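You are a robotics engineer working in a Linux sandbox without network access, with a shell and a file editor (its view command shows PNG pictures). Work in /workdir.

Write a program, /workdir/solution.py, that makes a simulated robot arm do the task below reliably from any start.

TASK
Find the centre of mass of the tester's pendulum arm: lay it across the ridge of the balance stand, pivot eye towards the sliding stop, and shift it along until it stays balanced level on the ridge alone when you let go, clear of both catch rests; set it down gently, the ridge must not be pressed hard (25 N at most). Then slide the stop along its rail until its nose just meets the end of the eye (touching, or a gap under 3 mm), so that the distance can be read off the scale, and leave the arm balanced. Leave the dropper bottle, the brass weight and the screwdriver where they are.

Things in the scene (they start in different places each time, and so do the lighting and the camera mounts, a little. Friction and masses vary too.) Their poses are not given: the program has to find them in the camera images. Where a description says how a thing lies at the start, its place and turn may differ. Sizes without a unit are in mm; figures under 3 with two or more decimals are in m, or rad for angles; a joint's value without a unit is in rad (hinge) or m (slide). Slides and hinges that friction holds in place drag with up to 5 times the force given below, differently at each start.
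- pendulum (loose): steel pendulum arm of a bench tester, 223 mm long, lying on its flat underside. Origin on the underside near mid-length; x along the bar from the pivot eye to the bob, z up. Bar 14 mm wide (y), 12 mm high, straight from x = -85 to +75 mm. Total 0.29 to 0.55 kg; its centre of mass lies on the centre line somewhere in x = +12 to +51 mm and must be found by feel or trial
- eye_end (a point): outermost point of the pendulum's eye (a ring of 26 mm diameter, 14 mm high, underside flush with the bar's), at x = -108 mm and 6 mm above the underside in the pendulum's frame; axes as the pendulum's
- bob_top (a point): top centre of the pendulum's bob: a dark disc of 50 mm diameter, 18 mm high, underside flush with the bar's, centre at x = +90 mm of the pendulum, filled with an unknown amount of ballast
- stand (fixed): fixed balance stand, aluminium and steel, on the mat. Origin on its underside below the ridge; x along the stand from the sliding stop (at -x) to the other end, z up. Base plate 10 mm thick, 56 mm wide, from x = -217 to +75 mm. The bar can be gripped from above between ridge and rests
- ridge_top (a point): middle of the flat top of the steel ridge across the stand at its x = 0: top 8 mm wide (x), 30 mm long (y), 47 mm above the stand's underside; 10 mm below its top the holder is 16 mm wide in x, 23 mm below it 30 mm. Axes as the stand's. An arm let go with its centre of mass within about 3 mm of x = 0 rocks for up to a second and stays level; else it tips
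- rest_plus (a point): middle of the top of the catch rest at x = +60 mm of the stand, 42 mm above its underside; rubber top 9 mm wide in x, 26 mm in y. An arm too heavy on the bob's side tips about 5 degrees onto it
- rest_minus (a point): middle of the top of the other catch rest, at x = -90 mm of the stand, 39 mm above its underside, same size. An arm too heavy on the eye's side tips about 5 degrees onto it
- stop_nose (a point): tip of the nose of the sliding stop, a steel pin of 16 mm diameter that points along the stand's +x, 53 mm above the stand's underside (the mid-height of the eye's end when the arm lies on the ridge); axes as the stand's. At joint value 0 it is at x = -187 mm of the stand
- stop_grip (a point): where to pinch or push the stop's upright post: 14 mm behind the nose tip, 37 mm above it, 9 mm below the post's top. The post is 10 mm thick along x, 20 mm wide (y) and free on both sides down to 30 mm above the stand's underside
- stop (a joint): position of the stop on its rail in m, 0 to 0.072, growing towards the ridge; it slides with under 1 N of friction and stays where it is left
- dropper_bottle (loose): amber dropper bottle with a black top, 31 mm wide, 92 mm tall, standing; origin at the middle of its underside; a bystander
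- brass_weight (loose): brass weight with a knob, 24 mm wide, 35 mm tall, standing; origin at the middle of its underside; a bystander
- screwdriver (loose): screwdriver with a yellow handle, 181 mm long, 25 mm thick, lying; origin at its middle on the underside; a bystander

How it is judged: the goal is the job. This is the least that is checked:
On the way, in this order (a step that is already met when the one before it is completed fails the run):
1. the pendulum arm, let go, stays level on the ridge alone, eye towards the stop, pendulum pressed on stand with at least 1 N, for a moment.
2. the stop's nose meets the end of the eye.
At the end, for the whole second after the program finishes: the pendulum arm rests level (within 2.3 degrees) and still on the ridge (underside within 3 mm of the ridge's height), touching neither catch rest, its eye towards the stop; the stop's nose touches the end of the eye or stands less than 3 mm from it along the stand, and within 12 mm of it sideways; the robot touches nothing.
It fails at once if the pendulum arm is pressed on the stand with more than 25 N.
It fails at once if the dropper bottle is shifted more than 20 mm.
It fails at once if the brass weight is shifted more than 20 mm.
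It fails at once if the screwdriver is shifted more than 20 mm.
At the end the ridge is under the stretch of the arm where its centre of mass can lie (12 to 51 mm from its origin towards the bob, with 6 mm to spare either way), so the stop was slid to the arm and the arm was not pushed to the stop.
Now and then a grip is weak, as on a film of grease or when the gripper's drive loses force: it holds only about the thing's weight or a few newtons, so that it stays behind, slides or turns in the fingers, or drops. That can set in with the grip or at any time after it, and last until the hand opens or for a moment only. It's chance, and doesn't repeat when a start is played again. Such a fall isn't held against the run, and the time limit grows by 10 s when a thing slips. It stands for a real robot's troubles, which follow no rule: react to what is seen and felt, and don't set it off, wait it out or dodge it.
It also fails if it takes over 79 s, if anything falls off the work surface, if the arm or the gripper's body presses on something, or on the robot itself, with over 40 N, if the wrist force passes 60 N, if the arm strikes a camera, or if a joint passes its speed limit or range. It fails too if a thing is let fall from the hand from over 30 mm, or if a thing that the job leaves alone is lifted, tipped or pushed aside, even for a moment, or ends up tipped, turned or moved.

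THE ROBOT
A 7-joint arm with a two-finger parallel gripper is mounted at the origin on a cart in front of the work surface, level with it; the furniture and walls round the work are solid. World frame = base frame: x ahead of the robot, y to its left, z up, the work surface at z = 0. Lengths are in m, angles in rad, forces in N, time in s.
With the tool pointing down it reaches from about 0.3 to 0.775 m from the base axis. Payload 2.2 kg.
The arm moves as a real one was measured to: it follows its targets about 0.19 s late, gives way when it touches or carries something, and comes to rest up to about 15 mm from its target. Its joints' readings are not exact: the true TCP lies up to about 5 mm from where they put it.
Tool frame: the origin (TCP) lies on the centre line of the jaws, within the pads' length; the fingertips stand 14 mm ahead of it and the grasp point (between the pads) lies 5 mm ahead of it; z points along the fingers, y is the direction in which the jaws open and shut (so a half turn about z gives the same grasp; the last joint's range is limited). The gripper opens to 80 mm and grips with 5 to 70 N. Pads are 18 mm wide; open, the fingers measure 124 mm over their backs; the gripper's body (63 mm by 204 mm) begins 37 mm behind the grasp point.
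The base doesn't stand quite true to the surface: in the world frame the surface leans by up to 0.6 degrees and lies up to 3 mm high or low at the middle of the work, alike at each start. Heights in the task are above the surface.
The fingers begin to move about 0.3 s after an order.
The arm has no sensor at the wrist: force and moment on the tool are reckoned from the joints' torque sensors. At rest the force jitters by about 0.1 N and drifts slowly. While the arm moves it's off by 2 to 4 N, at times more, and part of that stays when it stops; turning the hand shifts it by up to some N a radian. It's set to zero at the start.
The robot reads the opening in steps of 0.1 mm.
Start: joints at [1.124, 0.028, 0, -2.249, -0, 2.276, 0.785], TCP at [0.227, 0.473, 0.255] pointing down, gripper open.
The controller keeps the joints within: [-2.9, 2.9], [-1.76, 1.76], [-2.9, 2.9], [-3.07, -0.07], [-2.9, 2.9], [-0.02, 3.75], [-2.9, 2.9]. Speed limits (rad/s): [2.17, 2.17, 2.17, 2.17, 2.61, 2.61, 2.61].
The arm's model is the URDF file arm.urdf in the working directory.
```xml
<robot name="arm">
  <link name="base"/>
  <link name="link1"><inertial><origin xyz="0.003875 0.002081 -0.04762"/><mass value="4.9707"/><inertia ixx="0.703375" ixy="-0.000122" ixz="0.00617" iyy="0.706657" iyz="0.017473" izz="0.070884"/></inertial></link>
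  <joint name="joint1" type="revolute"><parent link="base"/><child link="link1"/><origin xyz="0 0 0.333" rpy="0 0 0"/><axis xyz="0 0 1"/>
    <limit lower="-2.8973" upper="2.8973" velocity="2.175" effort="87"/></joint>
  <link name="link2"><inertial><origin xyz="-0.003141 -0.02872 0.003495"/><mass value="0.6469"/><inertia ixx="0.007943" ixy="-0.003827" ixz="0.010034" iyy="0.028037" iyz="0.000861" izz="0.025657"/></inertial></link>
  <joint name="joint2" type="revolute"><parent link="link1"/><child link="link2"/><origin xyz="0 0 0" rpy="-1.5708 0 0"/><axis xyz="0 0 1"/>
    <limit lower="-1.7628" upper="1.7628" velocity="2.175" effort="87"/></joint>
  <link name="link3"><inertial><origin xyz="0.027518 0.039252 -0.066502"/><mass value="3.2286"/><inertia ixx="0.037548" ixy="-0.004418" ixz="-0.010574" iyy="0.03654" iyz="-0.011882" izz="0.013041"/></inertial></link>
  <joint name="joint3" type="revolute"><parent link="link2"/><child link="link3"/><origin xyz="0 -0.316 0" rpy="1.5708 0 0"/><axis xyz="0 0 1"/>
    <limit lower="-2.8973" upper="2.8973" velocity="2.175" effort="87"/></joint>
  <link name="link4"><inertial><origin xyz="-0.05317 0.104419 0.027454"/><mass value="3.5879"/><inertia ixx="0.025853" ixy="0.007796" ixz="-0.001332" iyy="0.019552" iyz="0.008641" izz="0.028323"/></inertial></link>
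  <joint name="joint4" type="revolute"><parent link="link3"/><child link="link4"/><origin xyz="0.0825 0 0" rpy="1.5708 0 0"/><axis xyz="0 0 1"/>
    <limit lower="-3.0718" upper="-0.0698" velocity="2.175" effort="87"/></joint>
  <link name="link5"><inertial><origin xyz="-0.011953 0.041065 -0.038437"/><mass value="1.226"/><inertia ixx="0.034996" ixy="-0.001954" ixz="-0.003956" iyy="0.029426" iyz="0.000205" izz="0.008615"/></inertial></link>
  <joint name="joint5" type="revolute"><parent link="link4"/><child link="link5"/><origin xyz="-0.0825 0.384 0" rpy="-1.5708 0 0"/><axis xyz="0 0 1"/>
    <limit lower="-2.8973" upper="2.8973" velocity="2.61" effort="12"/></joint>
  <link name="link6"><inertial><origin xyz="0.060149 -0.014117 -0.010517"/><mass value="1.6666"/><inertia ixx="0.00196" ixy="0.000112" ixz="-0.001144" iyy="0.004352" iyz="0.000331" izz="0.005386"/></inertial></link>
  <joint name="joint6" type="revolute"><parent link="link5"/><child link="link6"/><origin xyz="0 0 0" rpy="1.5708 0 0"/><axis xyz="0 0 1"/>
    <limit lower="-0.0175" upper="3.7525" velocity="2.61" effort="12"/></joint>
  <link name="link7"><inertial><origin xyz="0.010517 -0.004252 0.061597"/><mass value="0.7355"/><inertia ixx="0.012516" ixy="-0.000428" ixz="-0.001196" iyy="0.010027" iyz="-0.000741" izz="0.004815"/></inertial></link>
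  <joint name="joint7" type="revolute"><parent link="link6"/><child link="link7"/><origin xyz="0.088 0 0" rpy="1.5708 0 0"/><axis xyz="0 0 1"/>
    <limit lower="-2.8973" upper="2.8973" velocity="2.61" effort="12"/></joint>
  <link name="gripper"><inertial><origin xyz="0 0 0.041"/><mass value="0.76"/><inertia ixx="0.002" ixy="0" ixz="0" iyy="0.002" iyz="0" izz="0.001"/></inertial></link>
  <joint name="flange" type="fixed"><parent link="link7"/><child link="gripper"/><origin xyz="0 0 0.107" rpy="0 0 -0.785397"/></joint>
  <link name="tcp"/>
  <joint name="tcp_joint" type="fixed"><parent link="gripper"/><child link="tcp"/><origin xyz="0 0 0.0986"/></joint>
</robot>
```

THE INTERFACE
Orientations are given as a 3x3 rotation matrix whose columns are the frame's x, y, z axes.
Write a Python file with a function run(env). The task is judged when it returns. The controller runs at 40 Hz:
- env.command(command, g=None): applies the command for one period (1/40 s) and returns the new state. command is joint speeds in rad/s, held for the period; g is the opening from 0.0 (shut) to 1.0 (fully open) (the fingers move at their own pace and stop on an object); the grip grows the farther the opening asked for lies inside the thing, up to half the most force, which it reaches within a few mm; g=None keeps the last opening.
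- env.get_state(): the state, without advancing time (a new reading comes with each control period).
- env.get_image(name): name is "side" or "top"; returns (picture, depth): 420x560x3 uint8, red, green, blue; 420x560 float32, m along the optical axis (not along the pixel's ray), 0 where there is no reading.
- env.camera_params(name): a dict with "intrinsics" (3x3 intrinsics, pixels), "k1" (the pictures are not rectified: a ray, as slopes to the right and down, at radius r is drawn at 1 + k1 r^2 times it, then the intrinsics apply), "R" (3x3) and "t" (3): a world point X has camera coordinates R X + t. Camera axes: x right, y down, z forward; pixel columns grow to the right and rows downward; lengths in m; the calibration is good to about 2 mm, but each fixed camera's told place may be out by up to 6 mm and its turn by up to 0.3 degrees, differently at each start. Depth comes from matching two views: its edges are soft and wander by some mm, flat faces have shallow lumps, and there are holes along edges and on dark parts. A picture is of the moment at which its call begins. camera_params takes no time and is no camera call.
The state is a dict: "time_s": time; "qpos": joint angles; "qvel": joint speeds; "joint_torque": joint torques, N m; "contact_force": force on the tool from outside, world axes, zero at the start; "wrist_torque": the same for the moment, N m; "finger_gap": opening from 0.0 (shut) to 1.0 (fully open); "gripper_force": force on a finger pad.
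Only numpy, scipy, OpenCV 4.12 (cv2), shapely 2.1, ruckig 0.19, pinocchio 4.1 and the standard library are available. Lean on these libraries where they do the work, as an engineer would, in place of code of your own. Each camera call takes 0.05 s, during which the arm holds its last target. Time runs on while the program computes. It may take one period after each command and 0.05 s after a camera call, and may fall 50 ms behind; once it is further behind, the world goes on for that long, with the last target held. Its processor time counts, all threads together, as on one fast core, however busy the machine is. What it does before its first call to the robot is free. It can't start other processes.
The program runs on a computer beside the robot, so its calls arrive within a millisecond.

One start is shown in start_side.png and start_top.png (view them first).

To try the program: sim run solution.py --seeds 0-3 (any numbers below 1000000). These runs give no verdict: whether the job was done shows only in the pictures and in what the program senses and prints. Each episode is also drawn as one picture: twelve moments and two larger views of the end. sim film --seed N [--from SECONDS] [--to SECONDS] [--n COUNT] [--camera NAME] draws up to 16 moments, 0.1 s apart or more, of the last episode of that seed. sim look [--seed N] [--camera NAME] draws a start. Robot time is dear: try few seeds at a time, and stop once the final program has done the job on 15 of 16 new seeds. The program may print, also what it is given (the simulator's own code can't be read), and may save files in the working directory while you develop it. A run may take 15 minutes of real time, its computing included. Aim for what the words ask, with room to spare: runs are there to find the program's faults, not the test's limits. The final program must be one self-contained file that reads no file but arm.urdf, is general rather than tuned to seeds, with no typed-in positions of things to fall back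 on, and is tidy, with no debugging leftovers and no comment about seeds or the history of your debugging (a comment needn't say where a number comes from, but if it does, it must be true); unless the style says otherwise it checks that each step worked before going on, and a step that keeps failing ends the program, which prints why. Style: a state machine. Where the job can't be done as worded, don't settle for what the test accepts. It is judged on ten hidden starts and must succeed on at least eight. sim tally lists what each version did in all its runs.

View /workdir/start_side.png

View /workdir/start_top.png

```bash
cd /workdir; ls -la; sim --help; nproc; python -V; python -c "import matplotlib; print('mpl')"
```

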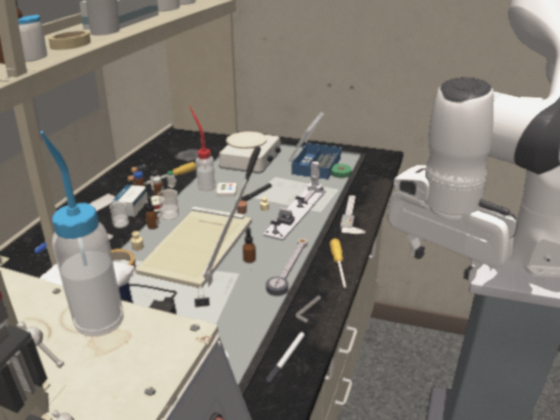

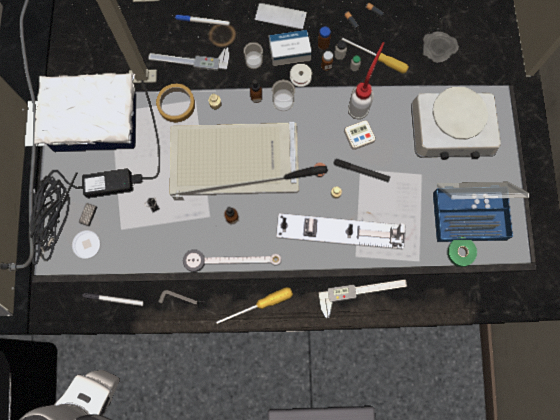

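```text
total 700
drwxr-xr-x  3 agent agent   4096 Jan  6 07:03 .
drwxr-xr-x 23 root  root    4096 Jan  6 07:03 ..
-rw-r--r--  1 agent agent   3571 Jan  1  1970 arm.urdf
drwxr-xr-x  2 agent agent   4096 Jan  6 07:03 pics
-rw-r--r--  1 agent agent 306876 Jan  1  1970 start_side.png
-rw-r--r--  1 agent agent 391083 Jan  1  1970 start_top.png
usage: sim [-h] {run,look,film,tally} ...

positional arguments:
  {run,look,film,tally}

options:
  -h, --help            show this help message and exit
4
Python 3.13.15
Traceback (most recent call last):
  File "<string>", line 1, in <module>
    import matplotlib; print('mpl')
    ^^^^^^^^^^^^^^^^^
ModuleNotFoundError: No module named 'matplotlib'
```

```bash
cd /workdir; for c in run look film tally; do sim $c --help; done; ls pics; for s in 1 2 3 4 5 6; do sim look --seed $s --camera top; done; ls pics
```

```text
usage: sim run [-h] [--seeds SEEDS] [--film] program

positional arguments:
  program

options:
  -h, --help     show this help message and exit
  --seeds SEEDS
  --film
usage: sim look [-h] [--seed SEED] [--camera CAMERA]

options:
  -h, --help       show this help message and exit
  --seed SEED
  --camera CAMERA
usage: sim film [-h] [--seed SEED] [--from START] [--to STOP] [--n N]
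                [--camera CAMERA]

options:
  -h, --help       show this help message and exit
  --seed SEED
  --from START
  --to STOP
  --n N
  --camera CAMERA
usage: sim tally [-h] [program]

positional arguments:
  program

options:
  -h, --help  show this help message and exit
picture: /workdir/pics/look_1.png
picture: /workdir/pics/look_2.png
picture: /workdir/pics/look_3.png
picture: /workdir/pics/look_4.png
picture: /workdir/pics/look_5.png
picture: /workdir/pics/look_6.png
look_1.png
look_2.png
look_3.png
look_4.png
look_5.png
look_6.png
```

```bash
cd /workdir; mkdir -p data; cat > cap.py <<'E'
import numpy as np, pickle, time, os, glob
def run(env):
    d={}
    for n in ("top","side"):
        d[n]=[env.get_image(n) for _ in range(4)]
        d[n+"_p"]=env.camera_params(n)
    d['s']=env.get_state()
    k=len(glob.glob('data/cap_*.pkl'))
    fn='data/cap_%d.pkl'%(int(abs(d['top_p']['t'][0])*1e7)%1000000)
    pickle.dump(d,open(fn,'wb')); print(fn, d['top_p'], d['side_p'], d['s'])
E
sim run cap.py --seeds 0-7; ls data pics
python -c "
import cv2,numpy as np
im=[cv2.imread(f'pics/look_{i}.png') for i in range(1,7)]
print(im[0].shape)
cv2.imwrite('pics/m.png',np.vstack([np.hstack(im[:3]),np.hstack(im[3:])]))"
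```

View /workdir/pics/m.png

```text
seed 0: ran (1.7 s)
  peaks (forces smoothed over 0.04 s; joint_speed as a share of its limit): {'wrist_N': 0.05, 'joint_speed': 0.0}
  printed:
    data/cap_538489.pkl {'intrinsics': array([[605.58387849,   0.        , 281.89470311],
           [  0.        , 605.58387849, 218.00471119],
           [  0.        ,   0.        ,   1.        ]]), 'k1': -0.144194509005594, 'R': array([[-0.00425119, -0.9999716 , -0.00622331],
           [-0.97716968,  0.00547606, -0.21238982],
           [ 0.21241786,  0.00517832, -0.9771652 ]]), 't': array([0.1538489 , 0.63683921, 1.26132995])} {'intrinsics': array([[538.69599464,   0.        , 280.77285767],
           [  0.        , 538.69599464, 210.47223429],
           [  0.        ,   0.        ,   1.        ]]), 'k1': -0.19418760869752144, 'R': array([[-0.94176171, -0.33594275, -0.01507839],
           [-0.15088509,  0.4622036 , -0.87384296],
           [ 0.30053049, -0.82067673, -0.4859744 ]]), 't': array([0.62118514, 0.10812379, 1.28871501])} {'time_s': 0.4, 'qpos': array([ 1.12390539e+00,  3.19008503e-02,  1.06387974e-04, -2.24873991e+00,
            8.35552259e-06,  2.27608138e+00,  7.85377376e-01]), 'qvel': array([ 0.00038235, -0.00018205,  0.00141448, -0.00181635, -0.00032656,
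           -0.00098253, -0.00369452]), 'joint_torque': array([ -0.08681091, -30.03963034,  -0.05682204,  21.27166168,
             0.48551234,   2.45038384,   0.05712043]), 'contact_force': array([ 0.04119828, -0.00982116,  0.02610383]), 'wrist_torque': array([-0.02182747,  0.00562762, -0.00204915]), 'gripper_force': 0.0, 'finger_gap': 0.9993043478260869}
seed 1: ran (1.7 s)
  peaks (forces smoothed over 0.04 s; joint_speed as a share of its limit): {'wrist_N': 0.05, 'joint_speed': 0.0}
  printed:
    data/cap_455121.pkl {'intrinsics': array([[605.58387849,   0.        , 281.89470311],
           [  0.        , 605.58387849, 218.00471119],
           [  0.        ,   0.        ,   1.        ]]), 'k1': -0.144194509005594, 'R': array([[-1.89797750e-02, -9.99811334e-01, -4.13088909e-03],
           [-9.81900088e-01,  1.94181723e-02, -1.88401569e-01],
           [ 1.88446238e-01,  4.80300971e-04, -9.82083390e-01]]), 't': array([0.14551214, 0.60280639, 1.27281565])} {'intrinsics': array([[538.69599464,   0.        , 280.77285767],
           [  0.        , 538.69599464, 210.47223429],
           [  0.        ,   0.        ,   1.        ]]), 'k1': -0.19418760869752144, 'R': array([[-0.94750572, -0.31961434, -0.00892095],
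           [-0.15334898,  0.47873592, -0.86446285],
           [ 0.2805655 , -0.81771547, -0.50261755]]), 't': array([0.61647138, 0.1021671 , 1.31222444])} {'time_s': 0.4, 'qpos': array([ 1.12389628e+00,  3.19091198e-02,  9.44277338e-05, -2.24875060e+00,
           -6.78691882e-06,  2.27606974e+00,  7.85415474e-01]), 'qvel': array([ 0.00040859, -0.00230991,  0.00012009, -0.00060231,  0.00312677,
            0.00141795, -0.00083629]), 'joint_torque': array([ -0.1136971 , -30.03217612,  -0.05589184,  21.24860834,
             0.49451397,   2.39728476,   0.04032156]), 'contact_force': array([ 0.11298844,  0.03974634, -0.07760328]), 'wrist_torque': array([0.01158763, 0.00184796, 0.01220535]), 'gripper_force': 0.0, 'finger_gap': 0.9993043478260869}
seed 2: ran (1.7 s)
  peaks (forces smoothed over 0.04 s; joint_speed as a share of its limit): {'wrist_N': 0.05, 'joint_speed': 0.0}
  printed:
    data/cap_549692.pkl {'intrinsics': array([[605.58387849,   0.        , 281.89470311],
           [  0.        , 605.58387849, 218.00471119],
           [  0.        ,   0.        ,   1.        ]]), 'k1': -0.144194509005594, 'R': array([[-0.02453583, -0.99958289, -0.01523315],
           [-0.97796547,  0.02715967, -0.20699249],
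           [ 0.20731987,  0.00981876, -0.97822393]]), 't': array([0.15496929, 0.6184971 , 1.29072049])} {'intrinsics': array([[538.69599464,   0.        , 280.77285767],
           [  0.        , 538.69599464, 210.47223429],
           [  0.        ,   0.        ,   1.        ]]), 'k1': -0.19418760869752144, 'R': array([[-0.94046078, -0.33896412, -0.02523585],
           [-0.14862325,  0.47685522, -0.86632571],
           [ 0.30568717, -0.81099471, -0.49884158]]), 't': array([0.65370983, 0.10363046, 1.28726376])} {'time_s': 0.4, 'qpos': array([ 1.12391074e+00,  3.19270626e-02,  9.81266433e-05, -2.24875468e+00,
           -1.15345359e-05,  2.27608104e+00,  7.85374628e-01]), 'qvel': array([ 0.00061678,  0.00299424,  0.00095702,  0.00025872, -0.00199645,
           -0.00054084,  0.00112474]), 'joint_torque': array([ -0.08030027, -30.04953551,  -0.05134729,  21.2838798 ,
             0.4448512 ,   2.39856659,   0.07371093]), 'contact_force': array([ 0.12520041, -0.10878254, -0.01073539]), 'wrist_torque': array([-0.00738474, -0.00948483,  0.00178414]), 'gripper_force': 0.0, 'finger_gap': 0.9993043478260869}
seed 3: ran (1.7 s)
  peaks (forces smoothed over 0.04 s; joint_speed as a share of its limit): {'wrist_N': 0.05, 'joint_speed': 0.0}
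  printed:
    data/cap_468501.pkl {'intrinsics': array([[605.58387849,   0.        , 281.89470311],
           [  0.        , 605.58387849, 218.00471119],
           [  0.        ,   0.        ,   1.        ]]), 'k1': -0.144194509005594, 'R': array([[-0.01226759, -0.99984567, -0.01257575],
           [-0.98067397,  0.01448642, -0.19511203],
           [ 0.19526409,  0.00993916, -0.98070034]]), 't': array([0.14685013, 0.61842801, 1.2903017 ])} {'intrinsics': array([[538.69599464,   0.        , 280.77285767],
           [  0.        , 538.69599464, 210.47223429],
           [  0.        ,   0.        ,   1.        ]]), 'k1': -0.19418760869752144, 'R': array([[-0.92785027, -0.37227753,  0.02243467],
           [-0.2051045 ,  0.45910413, -0.8643816 ],
           [ 0.31149   , -0.80661815, -0.50233569]]), 't': array([0.63334469, 0.13065522, 1.28673437])} {'time_s': 0.4, 'qpos': array([ 1.12391146e+00,  3.18924009e-02,  1.12281484e-04, -2.24875977e+00,
           -4.93497953e-06,  2.27608821e+00,  7.85392150e-01]), 'qvel': array([-2.20786560e-03,  5.00578988e-04, -4.42940859e-04,  2.62759209e-03,
           -8.60266619e-05,  4.74318717e-03,  8.75472507e-04]), 'joint_torque': array([ -0.13331778, -29.98586125,  -0.08663409,  21.23746562,
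             0.46828934,   2.39649698,   0.04855066]), 'contact_force': array([-0.05518594, -0.07138162,  0.02259743]), 'wrist_torque': array([-0.00187108, -0.0118635 , -0.00465269]), 'gripper_force': 0.0, 'finger_gap': 0.9993043478260869}
seed 4: ran (1.7 s)
  peaks (forces smoothed over 0.04 s; joint_speed as a share of its limit): {'wrist_N': 0.05, 'joint_speed': 0.0}
  printed:
    data/cap_749326.pkl {'intrinsics': array([[605.58387849,   0.        , 281.89470311],
           [  0.        , 605.58387849, 218.00471119],
           [  0.        ,   0.        ,   1.        ]]), 'k1': -0.144194509005594, 'R': array([[-0.07157133, -0.9973445 , -0.01347168],
           [-0.97420612,  0.07279603, -0.21359584],
           [ 0.21400932, -0.00216315, -0.97682922]]), 't': array([0.1749326 , 0.62886983, 1.25312127])} {'intrinsics': array([[538.69599464,   0.        , 280.77285767],
           [  0.        , 538.69599464, 210.47223429],
           [  0.        ,   0.        ,   1.        ]]), 'k1': -0.19418760869752144, 'R': array([[-0.93197722, -0.36191149,  0.02094122],
           [-0.19410685,  0.44939901, -0.87198799],
           [ 0.30617151, -0.81673778, -0.48907914]]), 't': array([0.63223932, 0.15090069, 1.29957802])} {'time_s': 0.4, 'qpos': array([ 1.12388561e+00,  3.18992564e-02,  1.04585411e-04, -2.24874084e+00,
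            6.35708164e-06,  2.27608289e+00,  7.85410687e-01]), 'qvel': array([-1.73387787e-03, -6.65771445e-04,  8.37903511e-04,  1.65827306e-03,
           -1.34072280e-04, -3.90233290e-04,  8.71777366e-05]), 'joint_torque': array([ -0.06497591, -30.00724415,  -0.06913185,  21.27224332,
             0.48240803,   2.37864158,   0.0516852 ]), 'contact_force': array([ 0.06111069, -0.0642901 ,  0.01944185]), 'wrist_torque': array([-0.00396137, -0.02486155,  0.00417587]), 'gripper_force': 0.0, 'finger_gap': 0.9993043478260869}
seed 5: ran (1.7 s)
  peaks (forces smoothed over 0.04 s; joint_speed as a share of its limit): {'wrist_N': 0.05, 'joint_speed': 0.0}
  printed:
    data/cap_584949.pkl {'intrinsics': array([[605.58387849,   0.        , 281.89470311],
           [  0.        , 605.58387849, 218.00471119],
           [  0.        ,   0.        ,   1.        ]]), 'k1': -0.144194509005594, 'R': array([[-0.03623493, -0.99928342, -0.01093983],
           [-0.97500231,  0.03775162, -0.2189642 ],
           [ 0.21922029,  0.00273221, -0.97567156]]), 't': array([0.15849494, 0.62270321, 1.28393359])} {'intrinsics': array([[538.69599464,   0.        , 280.77285767],
           [  0.        , 538.69599464, 210.47223429],
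           [  0.        ,   0.        ,   1.        ]]), 'k1': -0.19418760869752144, 'R': array([[-0.94674148, -0.32125006, -0.02188529],
           [-0.14486309,  0.48564815, -0.86206761],
           [ 0.28756783, -0.81298479, -0.50632053]]), 't': array([0.63487542, 0.08420526, 1.28907431])} {'time_s': 0.4, 'qpos': array([ 1.12391293e+00,  3.19164679e-02,  1.09733149e-04, -2.24875364e+00,
            2.70522868e-06,  2.27606806e+00,  7.85386736e-01]), 'qvel': array([ 0.00269968, -0.00017552,  0.00152923,  0.00274176,  0.00189046,
           -0.00400514, -0.00045989]), 'joint_torque': array([-8.32145512e-02, -3.00322198e+01, -7.53907796e-02,  2.12817065e+01,
            4.92655884e-01,  2.39920071e+00,  2.93116983e-02]), 'contact_force': array([ 0.06221984, -0.01709394, -0.0506257 ]), 'wrist_torque': array([-0.00696493, -0.01085466,  0.00258828]), 'gripper_force': 0.0, 'finger_gap': 0.9993043478260869}
seed 6: ran (1.7 s)
  peaks (forces smoothed over 0.04 s; joint_speed as a share of its limit): {'wrist_N': 0.05, 'joint_speed': 0.0}
  printed:
    data/cap_934120.pkl {'intrinsics': array([[605.58387849,   0.        , 281.89470311],
           [  0.        , 605.58387849, 218.00471119],
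           [  0.        ,   0.        ,   1.        ]]), 'k1': -0.144194509005594, 'R': array([[ 5.77319238e-02, -9.98332044e-01, -3.92862650e-04],
           [-9.77405752e-01, -5.64416317e-02, -2.03696684e-01],
           [ 2.03334753e-01,  1.21437877e-02, -9.79033966e-01]]), 't': array([0.09341202, 0.62134181, 1.2920276 ])} {'intrinsics': array([[538.69599464,   0.        , 280.77285767],
           [  0.        , 538.69599464, 210.47223429],
           [  0.        ,   0.        ,   1.        ]]), 'k1': -0.19418760869752144, 'R': array([[-0.93589007, -0.35227589, -0.00338715],
           [-0.17740112,  0.47956396, -0.85938772],
           [ 0.30436593, -0.80369155, -0.51131329]]), 't': array([0.63216664, 0.10592757, 1.29302214])} {'time_s': 0.4, 'qpos': array([ 1.12389910e+00,  3.19162626e-02,  1.01031350e-04, -2.24873702e+00,
            1.03927841e-05,  2.27607834e+00,  7.85394136e-01]), 'qvel': array([-1.20666054e-03, -9.67703250e-05, -3.72372076e-04, -2.36836962e-03,
           -1.70245059e-03, -1.37401647e-03, -1.14058734e-03]), 'joint_torque': array([ -0.09017435, -30.01713824,  -0.04597572,  21.22714961,
             0.48818006,   2.38243018,   0.07089009]), 'contact_force': array([ 0.13487714,  0.07309269, -0.00853066]), 'wrist_torque': array([0.01486563, 0.00135604, 0.00458873]), 'gripper_force': 0.0, 'finger_gap': 0.9993043478260869}
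seed 7: ran (1.7 s)
  peaks (forces smoothed over 0.04 s; joint_speed as a share of its limit): {'wrist_N': 0.05, 'joint_speed': 0.0}
  printed:
    data/cap_242043.pkl {'intrinsics': array([[605.58387849,   0.        , 281.89470311],
           [  0.        , 605.58387849, 218.00471119],
           [  0.        ,   0.        ,   1.        ]]), 'k1': -0.144194509005594, 'R': array([[-0.01546145, -0.99973287,  0.01717968],
           [-0.98038133,  0.01178103, -0.19675786],
           [ 0.19650291, -0.0198848 , -0.98030159]]), 't': array([0.12420439, 0.61523955, 1.26700644])} {'intrinsics': array([[538.69599464,   0.        , 280.77285767],
           [  0.        , 538.69599464, 210.47223429],
           [  0.        ,   0.        ,   1.        ]]), 'k1': -0.19418760869752144, 'R': array([[-0.93158688, -0.36313087,  0.01678867],
           [-0.19005379,  0.44716063, -0.87402914],
           [ 0.30987973, -0.81742483, -0.48558337]]), 't': array([0.62369408, 0.13862524, 1.26355058])} {'time_s': 0.4, 'qpos': array([ 1.12388569e+00,  3.19096050e-02,  1.01316162e-04, -2.24873781e+00,
            2.27823855e-05,  2.27608259e+00,  7.85391870e-01]), 'qvel': array([ 0.00156254, -0.0036692 ,  0.00021598,  0.00031214, -0.00023628,
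           -0.00061839, -0.00064801]), 'joint_torque': array([ -0.12558979, -30.01193585,  -0.08985357,  21.22249274,
             0.44402187,   2.36770764,   0.04661229]), 'contact_force': array([ 0.06264985, -0.00178356, -0.12088422]), 'wrist_torque': array([-0.00551476, -0.00047783, -0.00654943]), 'gripper_force': 0.0, 'finger_gap': 0.9993043478260869}
8 run
data:
cap_242043.pkl
cap_455121.pkl
cap_468501.pkl
cap_538489.pkl
cap_549692.pkl
cap_584949.pkl
cap_749326.pkl
cap_934120.pkl

pics:
look_1.png
look_2.png
look_3.png
look_4.png
look_5.png
look_6.png
(420, 560, 3)
```

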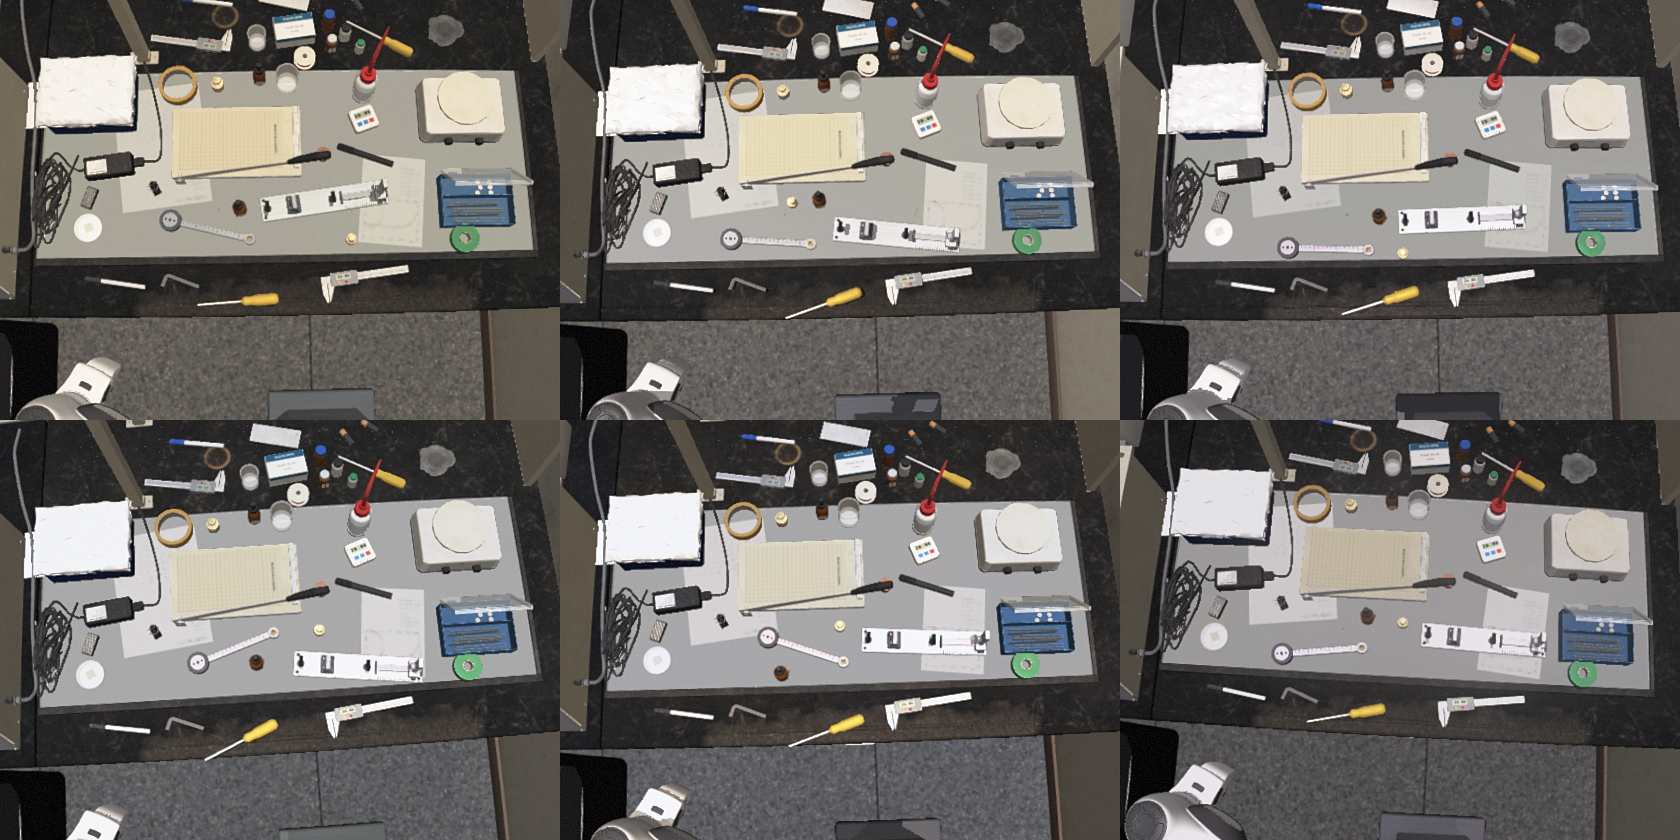

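```bash
cd /workdir; cat > v.py <<'E'
import numpy as np,cv2,pickle,glob
def proj(p,X):
    c=X@p['R'].T+p['t']; s=c[...,:2]/c[...,2:]; s=s*(1+p['k1']*(s**2).sum(-1,keepdims=True))
    K=p['intrinsics']; return s*K[0,0]+K[:2,2]
def cloud(p,d):
    K=p['intrinsics']; u,v=np.meshgrid(np.arange(560),np.arange(420))
    sd=np.stack([(u-K[0,2])/K[0,0],(v-K[1,2])/K[1,1]],-1); s=sd.copy()
    for i in range(10): s=sd/(1+p['k1']*(s**2).sum(-1,keepdims=True))
    c=np.concatenate([s,np.ones_like(s[...,:1])],-1)*d[...,None]
    return (c-p['t'])@p['R']
if __name__=='__main__':
  rows=[]
  for f in sorted(glob.glob('data/cap*'))[:4]:
    d=pickle.load(open(f,'rb'))
    p=d['top_p']; print(-p['R'].T@p['t'], -d['side_p']['R'].T@d['side_p']['t'])
    im=np.mean([a[0] for a in d['top']],0).astype(np.uint8)
    D=np.array([a[1] for a in d['top']]); 
    print(np.median(np.abs(D[0]-D[1])[180:270,150:420]), np.abs(d['top'][0][0].astype(float)-d['top'][1][0]).mean())
    dm=D.sum(0)/np.maximum((D>0).sum(0),1)
    Z=cloud(p,dm)[...,2]
    h=cv2.applyColorMap(np.clip((Z+.01)/.07*255,0,255).astype(np.uint8),cv2.COLORMAP_TURBO); h[dm==0]=0
    sl=np.s_[165:280,145:445]
    rows.append(np.hstack([cv2.resize(im[sl][...,::-1],None,fx=3,fy=3,interpolation=cv2.INTER_CUBIC),cv2.resize(h[sl],None,fx=3,fy=3,interpolation=cv2.INTER_NEAREST)]))
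  cv2.imwrite('pics/m.png',np.vstack(rows))
  d=pickle.load(open('data/cap_538489.pkl','rb'))
  a=np.mean([a[0] for a in d['top']],0).astype(np.uint8)[195:280,170:420,::-1]
  b=np.mean([a[0] for a in d['side']],0).astype(np.uint8)[150:305,200:450,::-1]
  cv2.imwrite('pics/z.png',cv2.resize(np.vstack([a,b]),None,fx=6,fy=6,interpolation=cv2.INTER_CUBIC))
E
python v.py
```

View /workdir/pics/m.png

View /workdir/pics/z.png

```text
[0.3561193  0.14211723 1.36096785] [0.21582276 1.19735243 0.72425065]
0.00302881 2.1339965986394556
[0.35480012 0.13316796 1.36418187] [0.23161247 1.22114826 0.75336621]
0.0030353665 2.058765589569161
[0.35632817 0.12504414 1.3879088 ] [0.21364214 1.21369894 0.74509968]
0.0030513406 2.006765873015873
[0.355025   0.14382559 1.36874336] [0.21402448 1.21632587 0.73013219]
0.0030175447 1.9817063492063491
```

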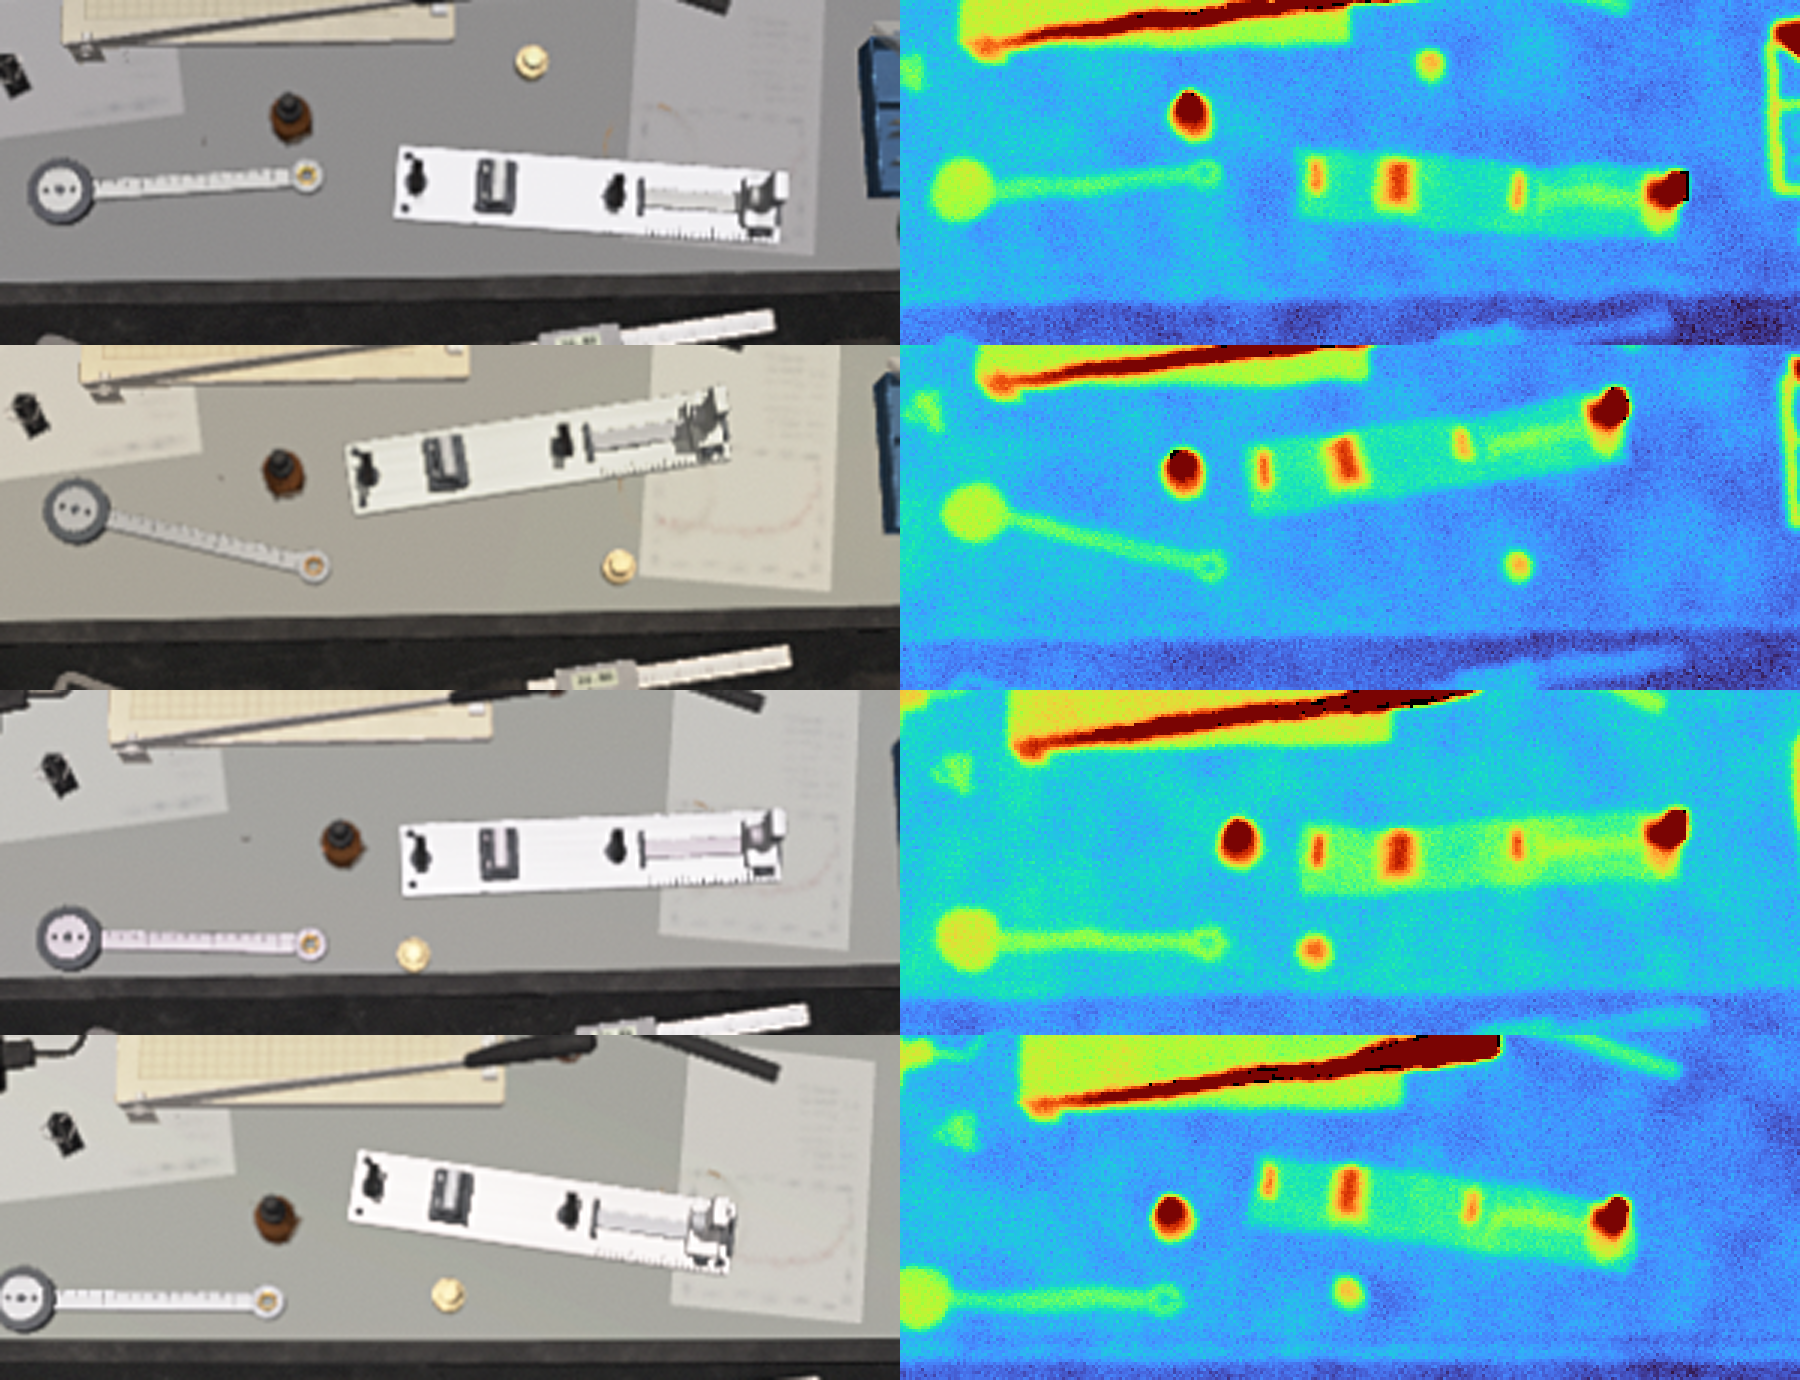

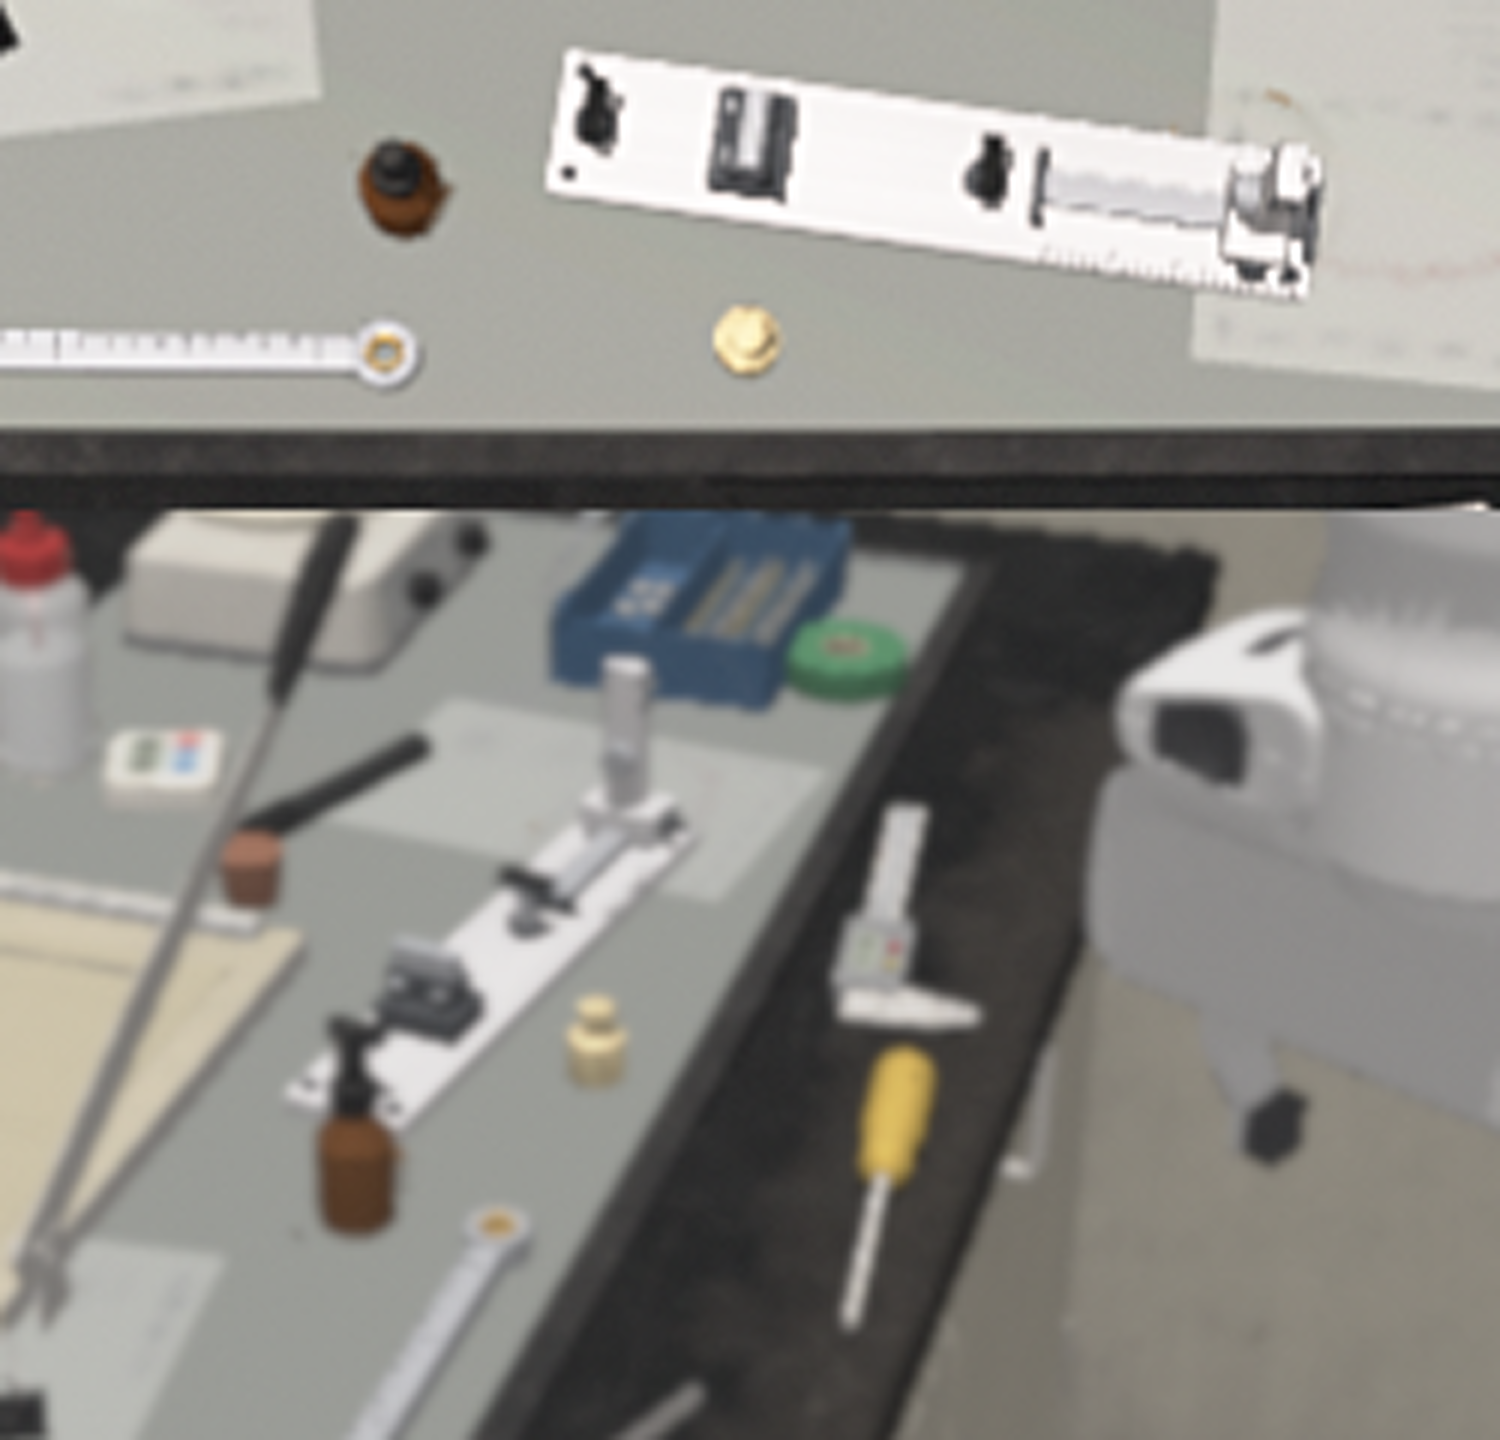

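```bash
cd /workdir; cat > p1.py <<'E'
import numpy as np,cv2,pickle,glob,time
from v import proj,cloud
RES=.002; X0,X1,Y0,Y1=.25,.80,-.45,.55
def grid(z):
    x,y=np.meshgrid(np.arange(X0,X1,RES),np.arange(Y0,Y1,RES),indexing='ij'); return x,y
def tmpl(kind,a):
    r=np.arange(-85,86)*RES; X,Y=np.meshgrid(r,r,indexing='ij')
    x=np.cos(a)*X+np.sin(a)*Y; y=-np.sin(a)*X+np.cos(a)*Y
    h=np.zeros_like(x)
    box=lambda a,b,w:(x>a)&(x<b)&(abs(y)<w)
    if kind=='p':
        h[box(-.085,.075,.007)]=.012; h[np.hypot(x+.095,y)<.013]=.012; h[np.hypot(x-.09,y)<.025]=.018
    else:
        x=x-.071
        h[box(-.217,.075,.028)]=.01; h[box(-.015,.015,.018)]=.03;h[box(-.008,.008,.018)]=.04; h[box(.055,.065,.013)]=.04;h[box(-.095,-.085,.013)]=.037
    m=cv2.dilate((h>0).astype(np.uint8),cv2.getStructuringElement(2,(13,13))).astype(np.float32)
    if kind=='s': m[box(-.23,-.11,.05)]*= (abs(y)>.022)[box(-.23,-.11,.05)]
    return cv2.GaussianBlur(h.astype(np.float32),(0,0),1.5),m
T={k:[(a,)+tmpl(k,a) for a in np.radians(np.arange(0,360,3))] for k in 'ps'}
out=[];res={}
for f in sorted(glob.glob('data/cap*')):
    d=pickle.load(open(f,'rb')); p=d['top_p']
    im=np.mean([a[0] for a in d['top']],0).astype(np.float32)
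    D=np.array([a[1] for a in d['top']]); dm=D.sum(0)/np.maximum((D>0).sum(0),1)
    P=cloud(p,dm); ok=(dm>0)&(P[...,0]>.42)&(P[...,0]<.7)&(abs(P[...,1]-.05)<.35)&(abs(P[...,2])<.02)
    Q=P[ok]; A=np.c_[Q[:,:2]-[.5,.05],np.ones(len(Q))]; c=np.array([0,0,np.median(Q[:,2])])
    for th in(.008,.005,.004,.003,.003):
        k=abs(Q[:,2]-A@c)<th; c=np.linalg.lstsq(A[k],Q[k,2],rcond=None)[0]
    H=(P[...,2]-(P[...,0]-.5)*c[0]-(P[...,1]-.05)*c[1]-c[2]).astype(np.float32); H[dm==0]=0
    x,y=grid(0); uv=proj(p,np.stack([x,y,x*0+c[2]+.015],-1)).astype(np.float32)
    hm=np.clip(cv2.remap(H,uv[...,0],uv[...,1],cv2.INTER_LINEAR),0,.045)
    t=time.time();r={}
    for k in 'ps':
        best=[]
        for a,h,m in T[k]:
            s=cv2.matchTemplate(hm*hm,m,cv2.TM_CCORR)-2*cv2.matchTemplate(hm,h*m,cv2.TM_CCORR)+(h*h*m).sum()
            s/=(h*h*m).sum(); i=np.unravel_index(s.argmin(),s.shape); best.append((s[i],a,X0+(i[0]+85)*RES,Y0+(i[1]+85)*RES))
        b=min(best); r[k]=b
    print(f,np.round(c,4),np.round(r['p'],3),np.round(r['s'],3),time.time()-t)
    res[f]=(c,r)
    row=[]
    for k,z,xs in(('p',.016,(-.12,.125)),('s',.02,(-.16,.16))):
        _,a,px,py=r[k]; u,w=np.meshgrid(np.arange(*xs,.0003),np.arange(.035,-.035,-.0004)[::1]*1.0); 
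        W=np.stack([px+np.cos(a)*u-np.sin(a)*w,py+np.sin(a)*u+np.cos(a)*w,u*0+z+c[2]],-1); uv=proj(p,W).astype(np.float32)
        row.append(cv2.remap(im,uv[...,0],uv[...,1],cv2.INTER_CUBIC))
    out.append(np.hstack(row))
cv2.imwrite('pics/m.png',np.vstack(out)[...,::-1].clip(0,255).astype(np.uint8))
hh=cv2.applyColorMap(np.clip(H/.2*255,0,255).astype(np.uint8),cv2.COLORMAP_TURBO)
cv2.imwrite('pics/z.png',cv2.resize(hh,None,fx=2,fy=2))
for v,u in((170,320),(175,290),(180,260),(200,460),(195,500)):
    w=P[v-5:v+6,u-5:u+6].reshape(-1,3); print(w[w[:,2].argmax()] if w[:,2].max()<1 else np.sort(w[w[:,2]<1][:,2])[-1])
E
python p1.py
```

View /workdir/pics/m.png

View /workdir/pics/z.png

```text
data/cap_242043.pkl [ 0.0364  0.0095 -0.0004] [0.053 1.623 0.61  0.29 ] [ 0.101  1.518  0.6   -0.02 ] 0.9568097591400146
data/cap_455121.pkl [0.0309 0.0106 0.0006] [0.07  1.309 0.59  0.302] [0.398 1.414 0.628 0.04 ] 0.7822632789611816
data/cap_468501.pkl [0.0334 0.0026 0.0045] [0.248 1.518 0.56  0.312] [0.109 1.623 0.626 0.002] 0.6955201625823975
data/cap_538489.pkl [ 0.0351  0.0073 -0.0005] [0.182 1.571 0.57  0.36 ] [0.362 1.518 0.566 0.378] 0.8364531993865967
data/cap_549692.pkl [0.0363 0.0105 0.0006] [0.207 1.466 0.584 0.31 ] [0.151 1.466 0.594 0.016] 0.9845304489135742
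data/cap_584949.pkl [ 0.0322  0.0077 -0.0012] [0.043 1.204 0.618 0.226] [ 0.18   1.518  0.628 -0.056] 0.7331869602203369
data/cap_749326.pkl [ 0.0292  0.0077 -0.0062] [0.235 1.047 0.566 0.244] [ 0.147  1.466  0.578 -0.04 ] 0.8243680000305176
data/cap_934120.pkl [ 0.0371  0.0031 -0.0009] [0.107 1.728 0.586 0.318] [ 0.243  1.571  0.628 -0.062] 0.9084665775299072
[0.70714537 0.0632601  0.18147092]
[0.72055425 0.11164528 0.03085508]
[0.72142    0.19825746 0.0273522 ]
0.1539755169483166
[ 0.665644   -0.32438062  0.15619389]
```

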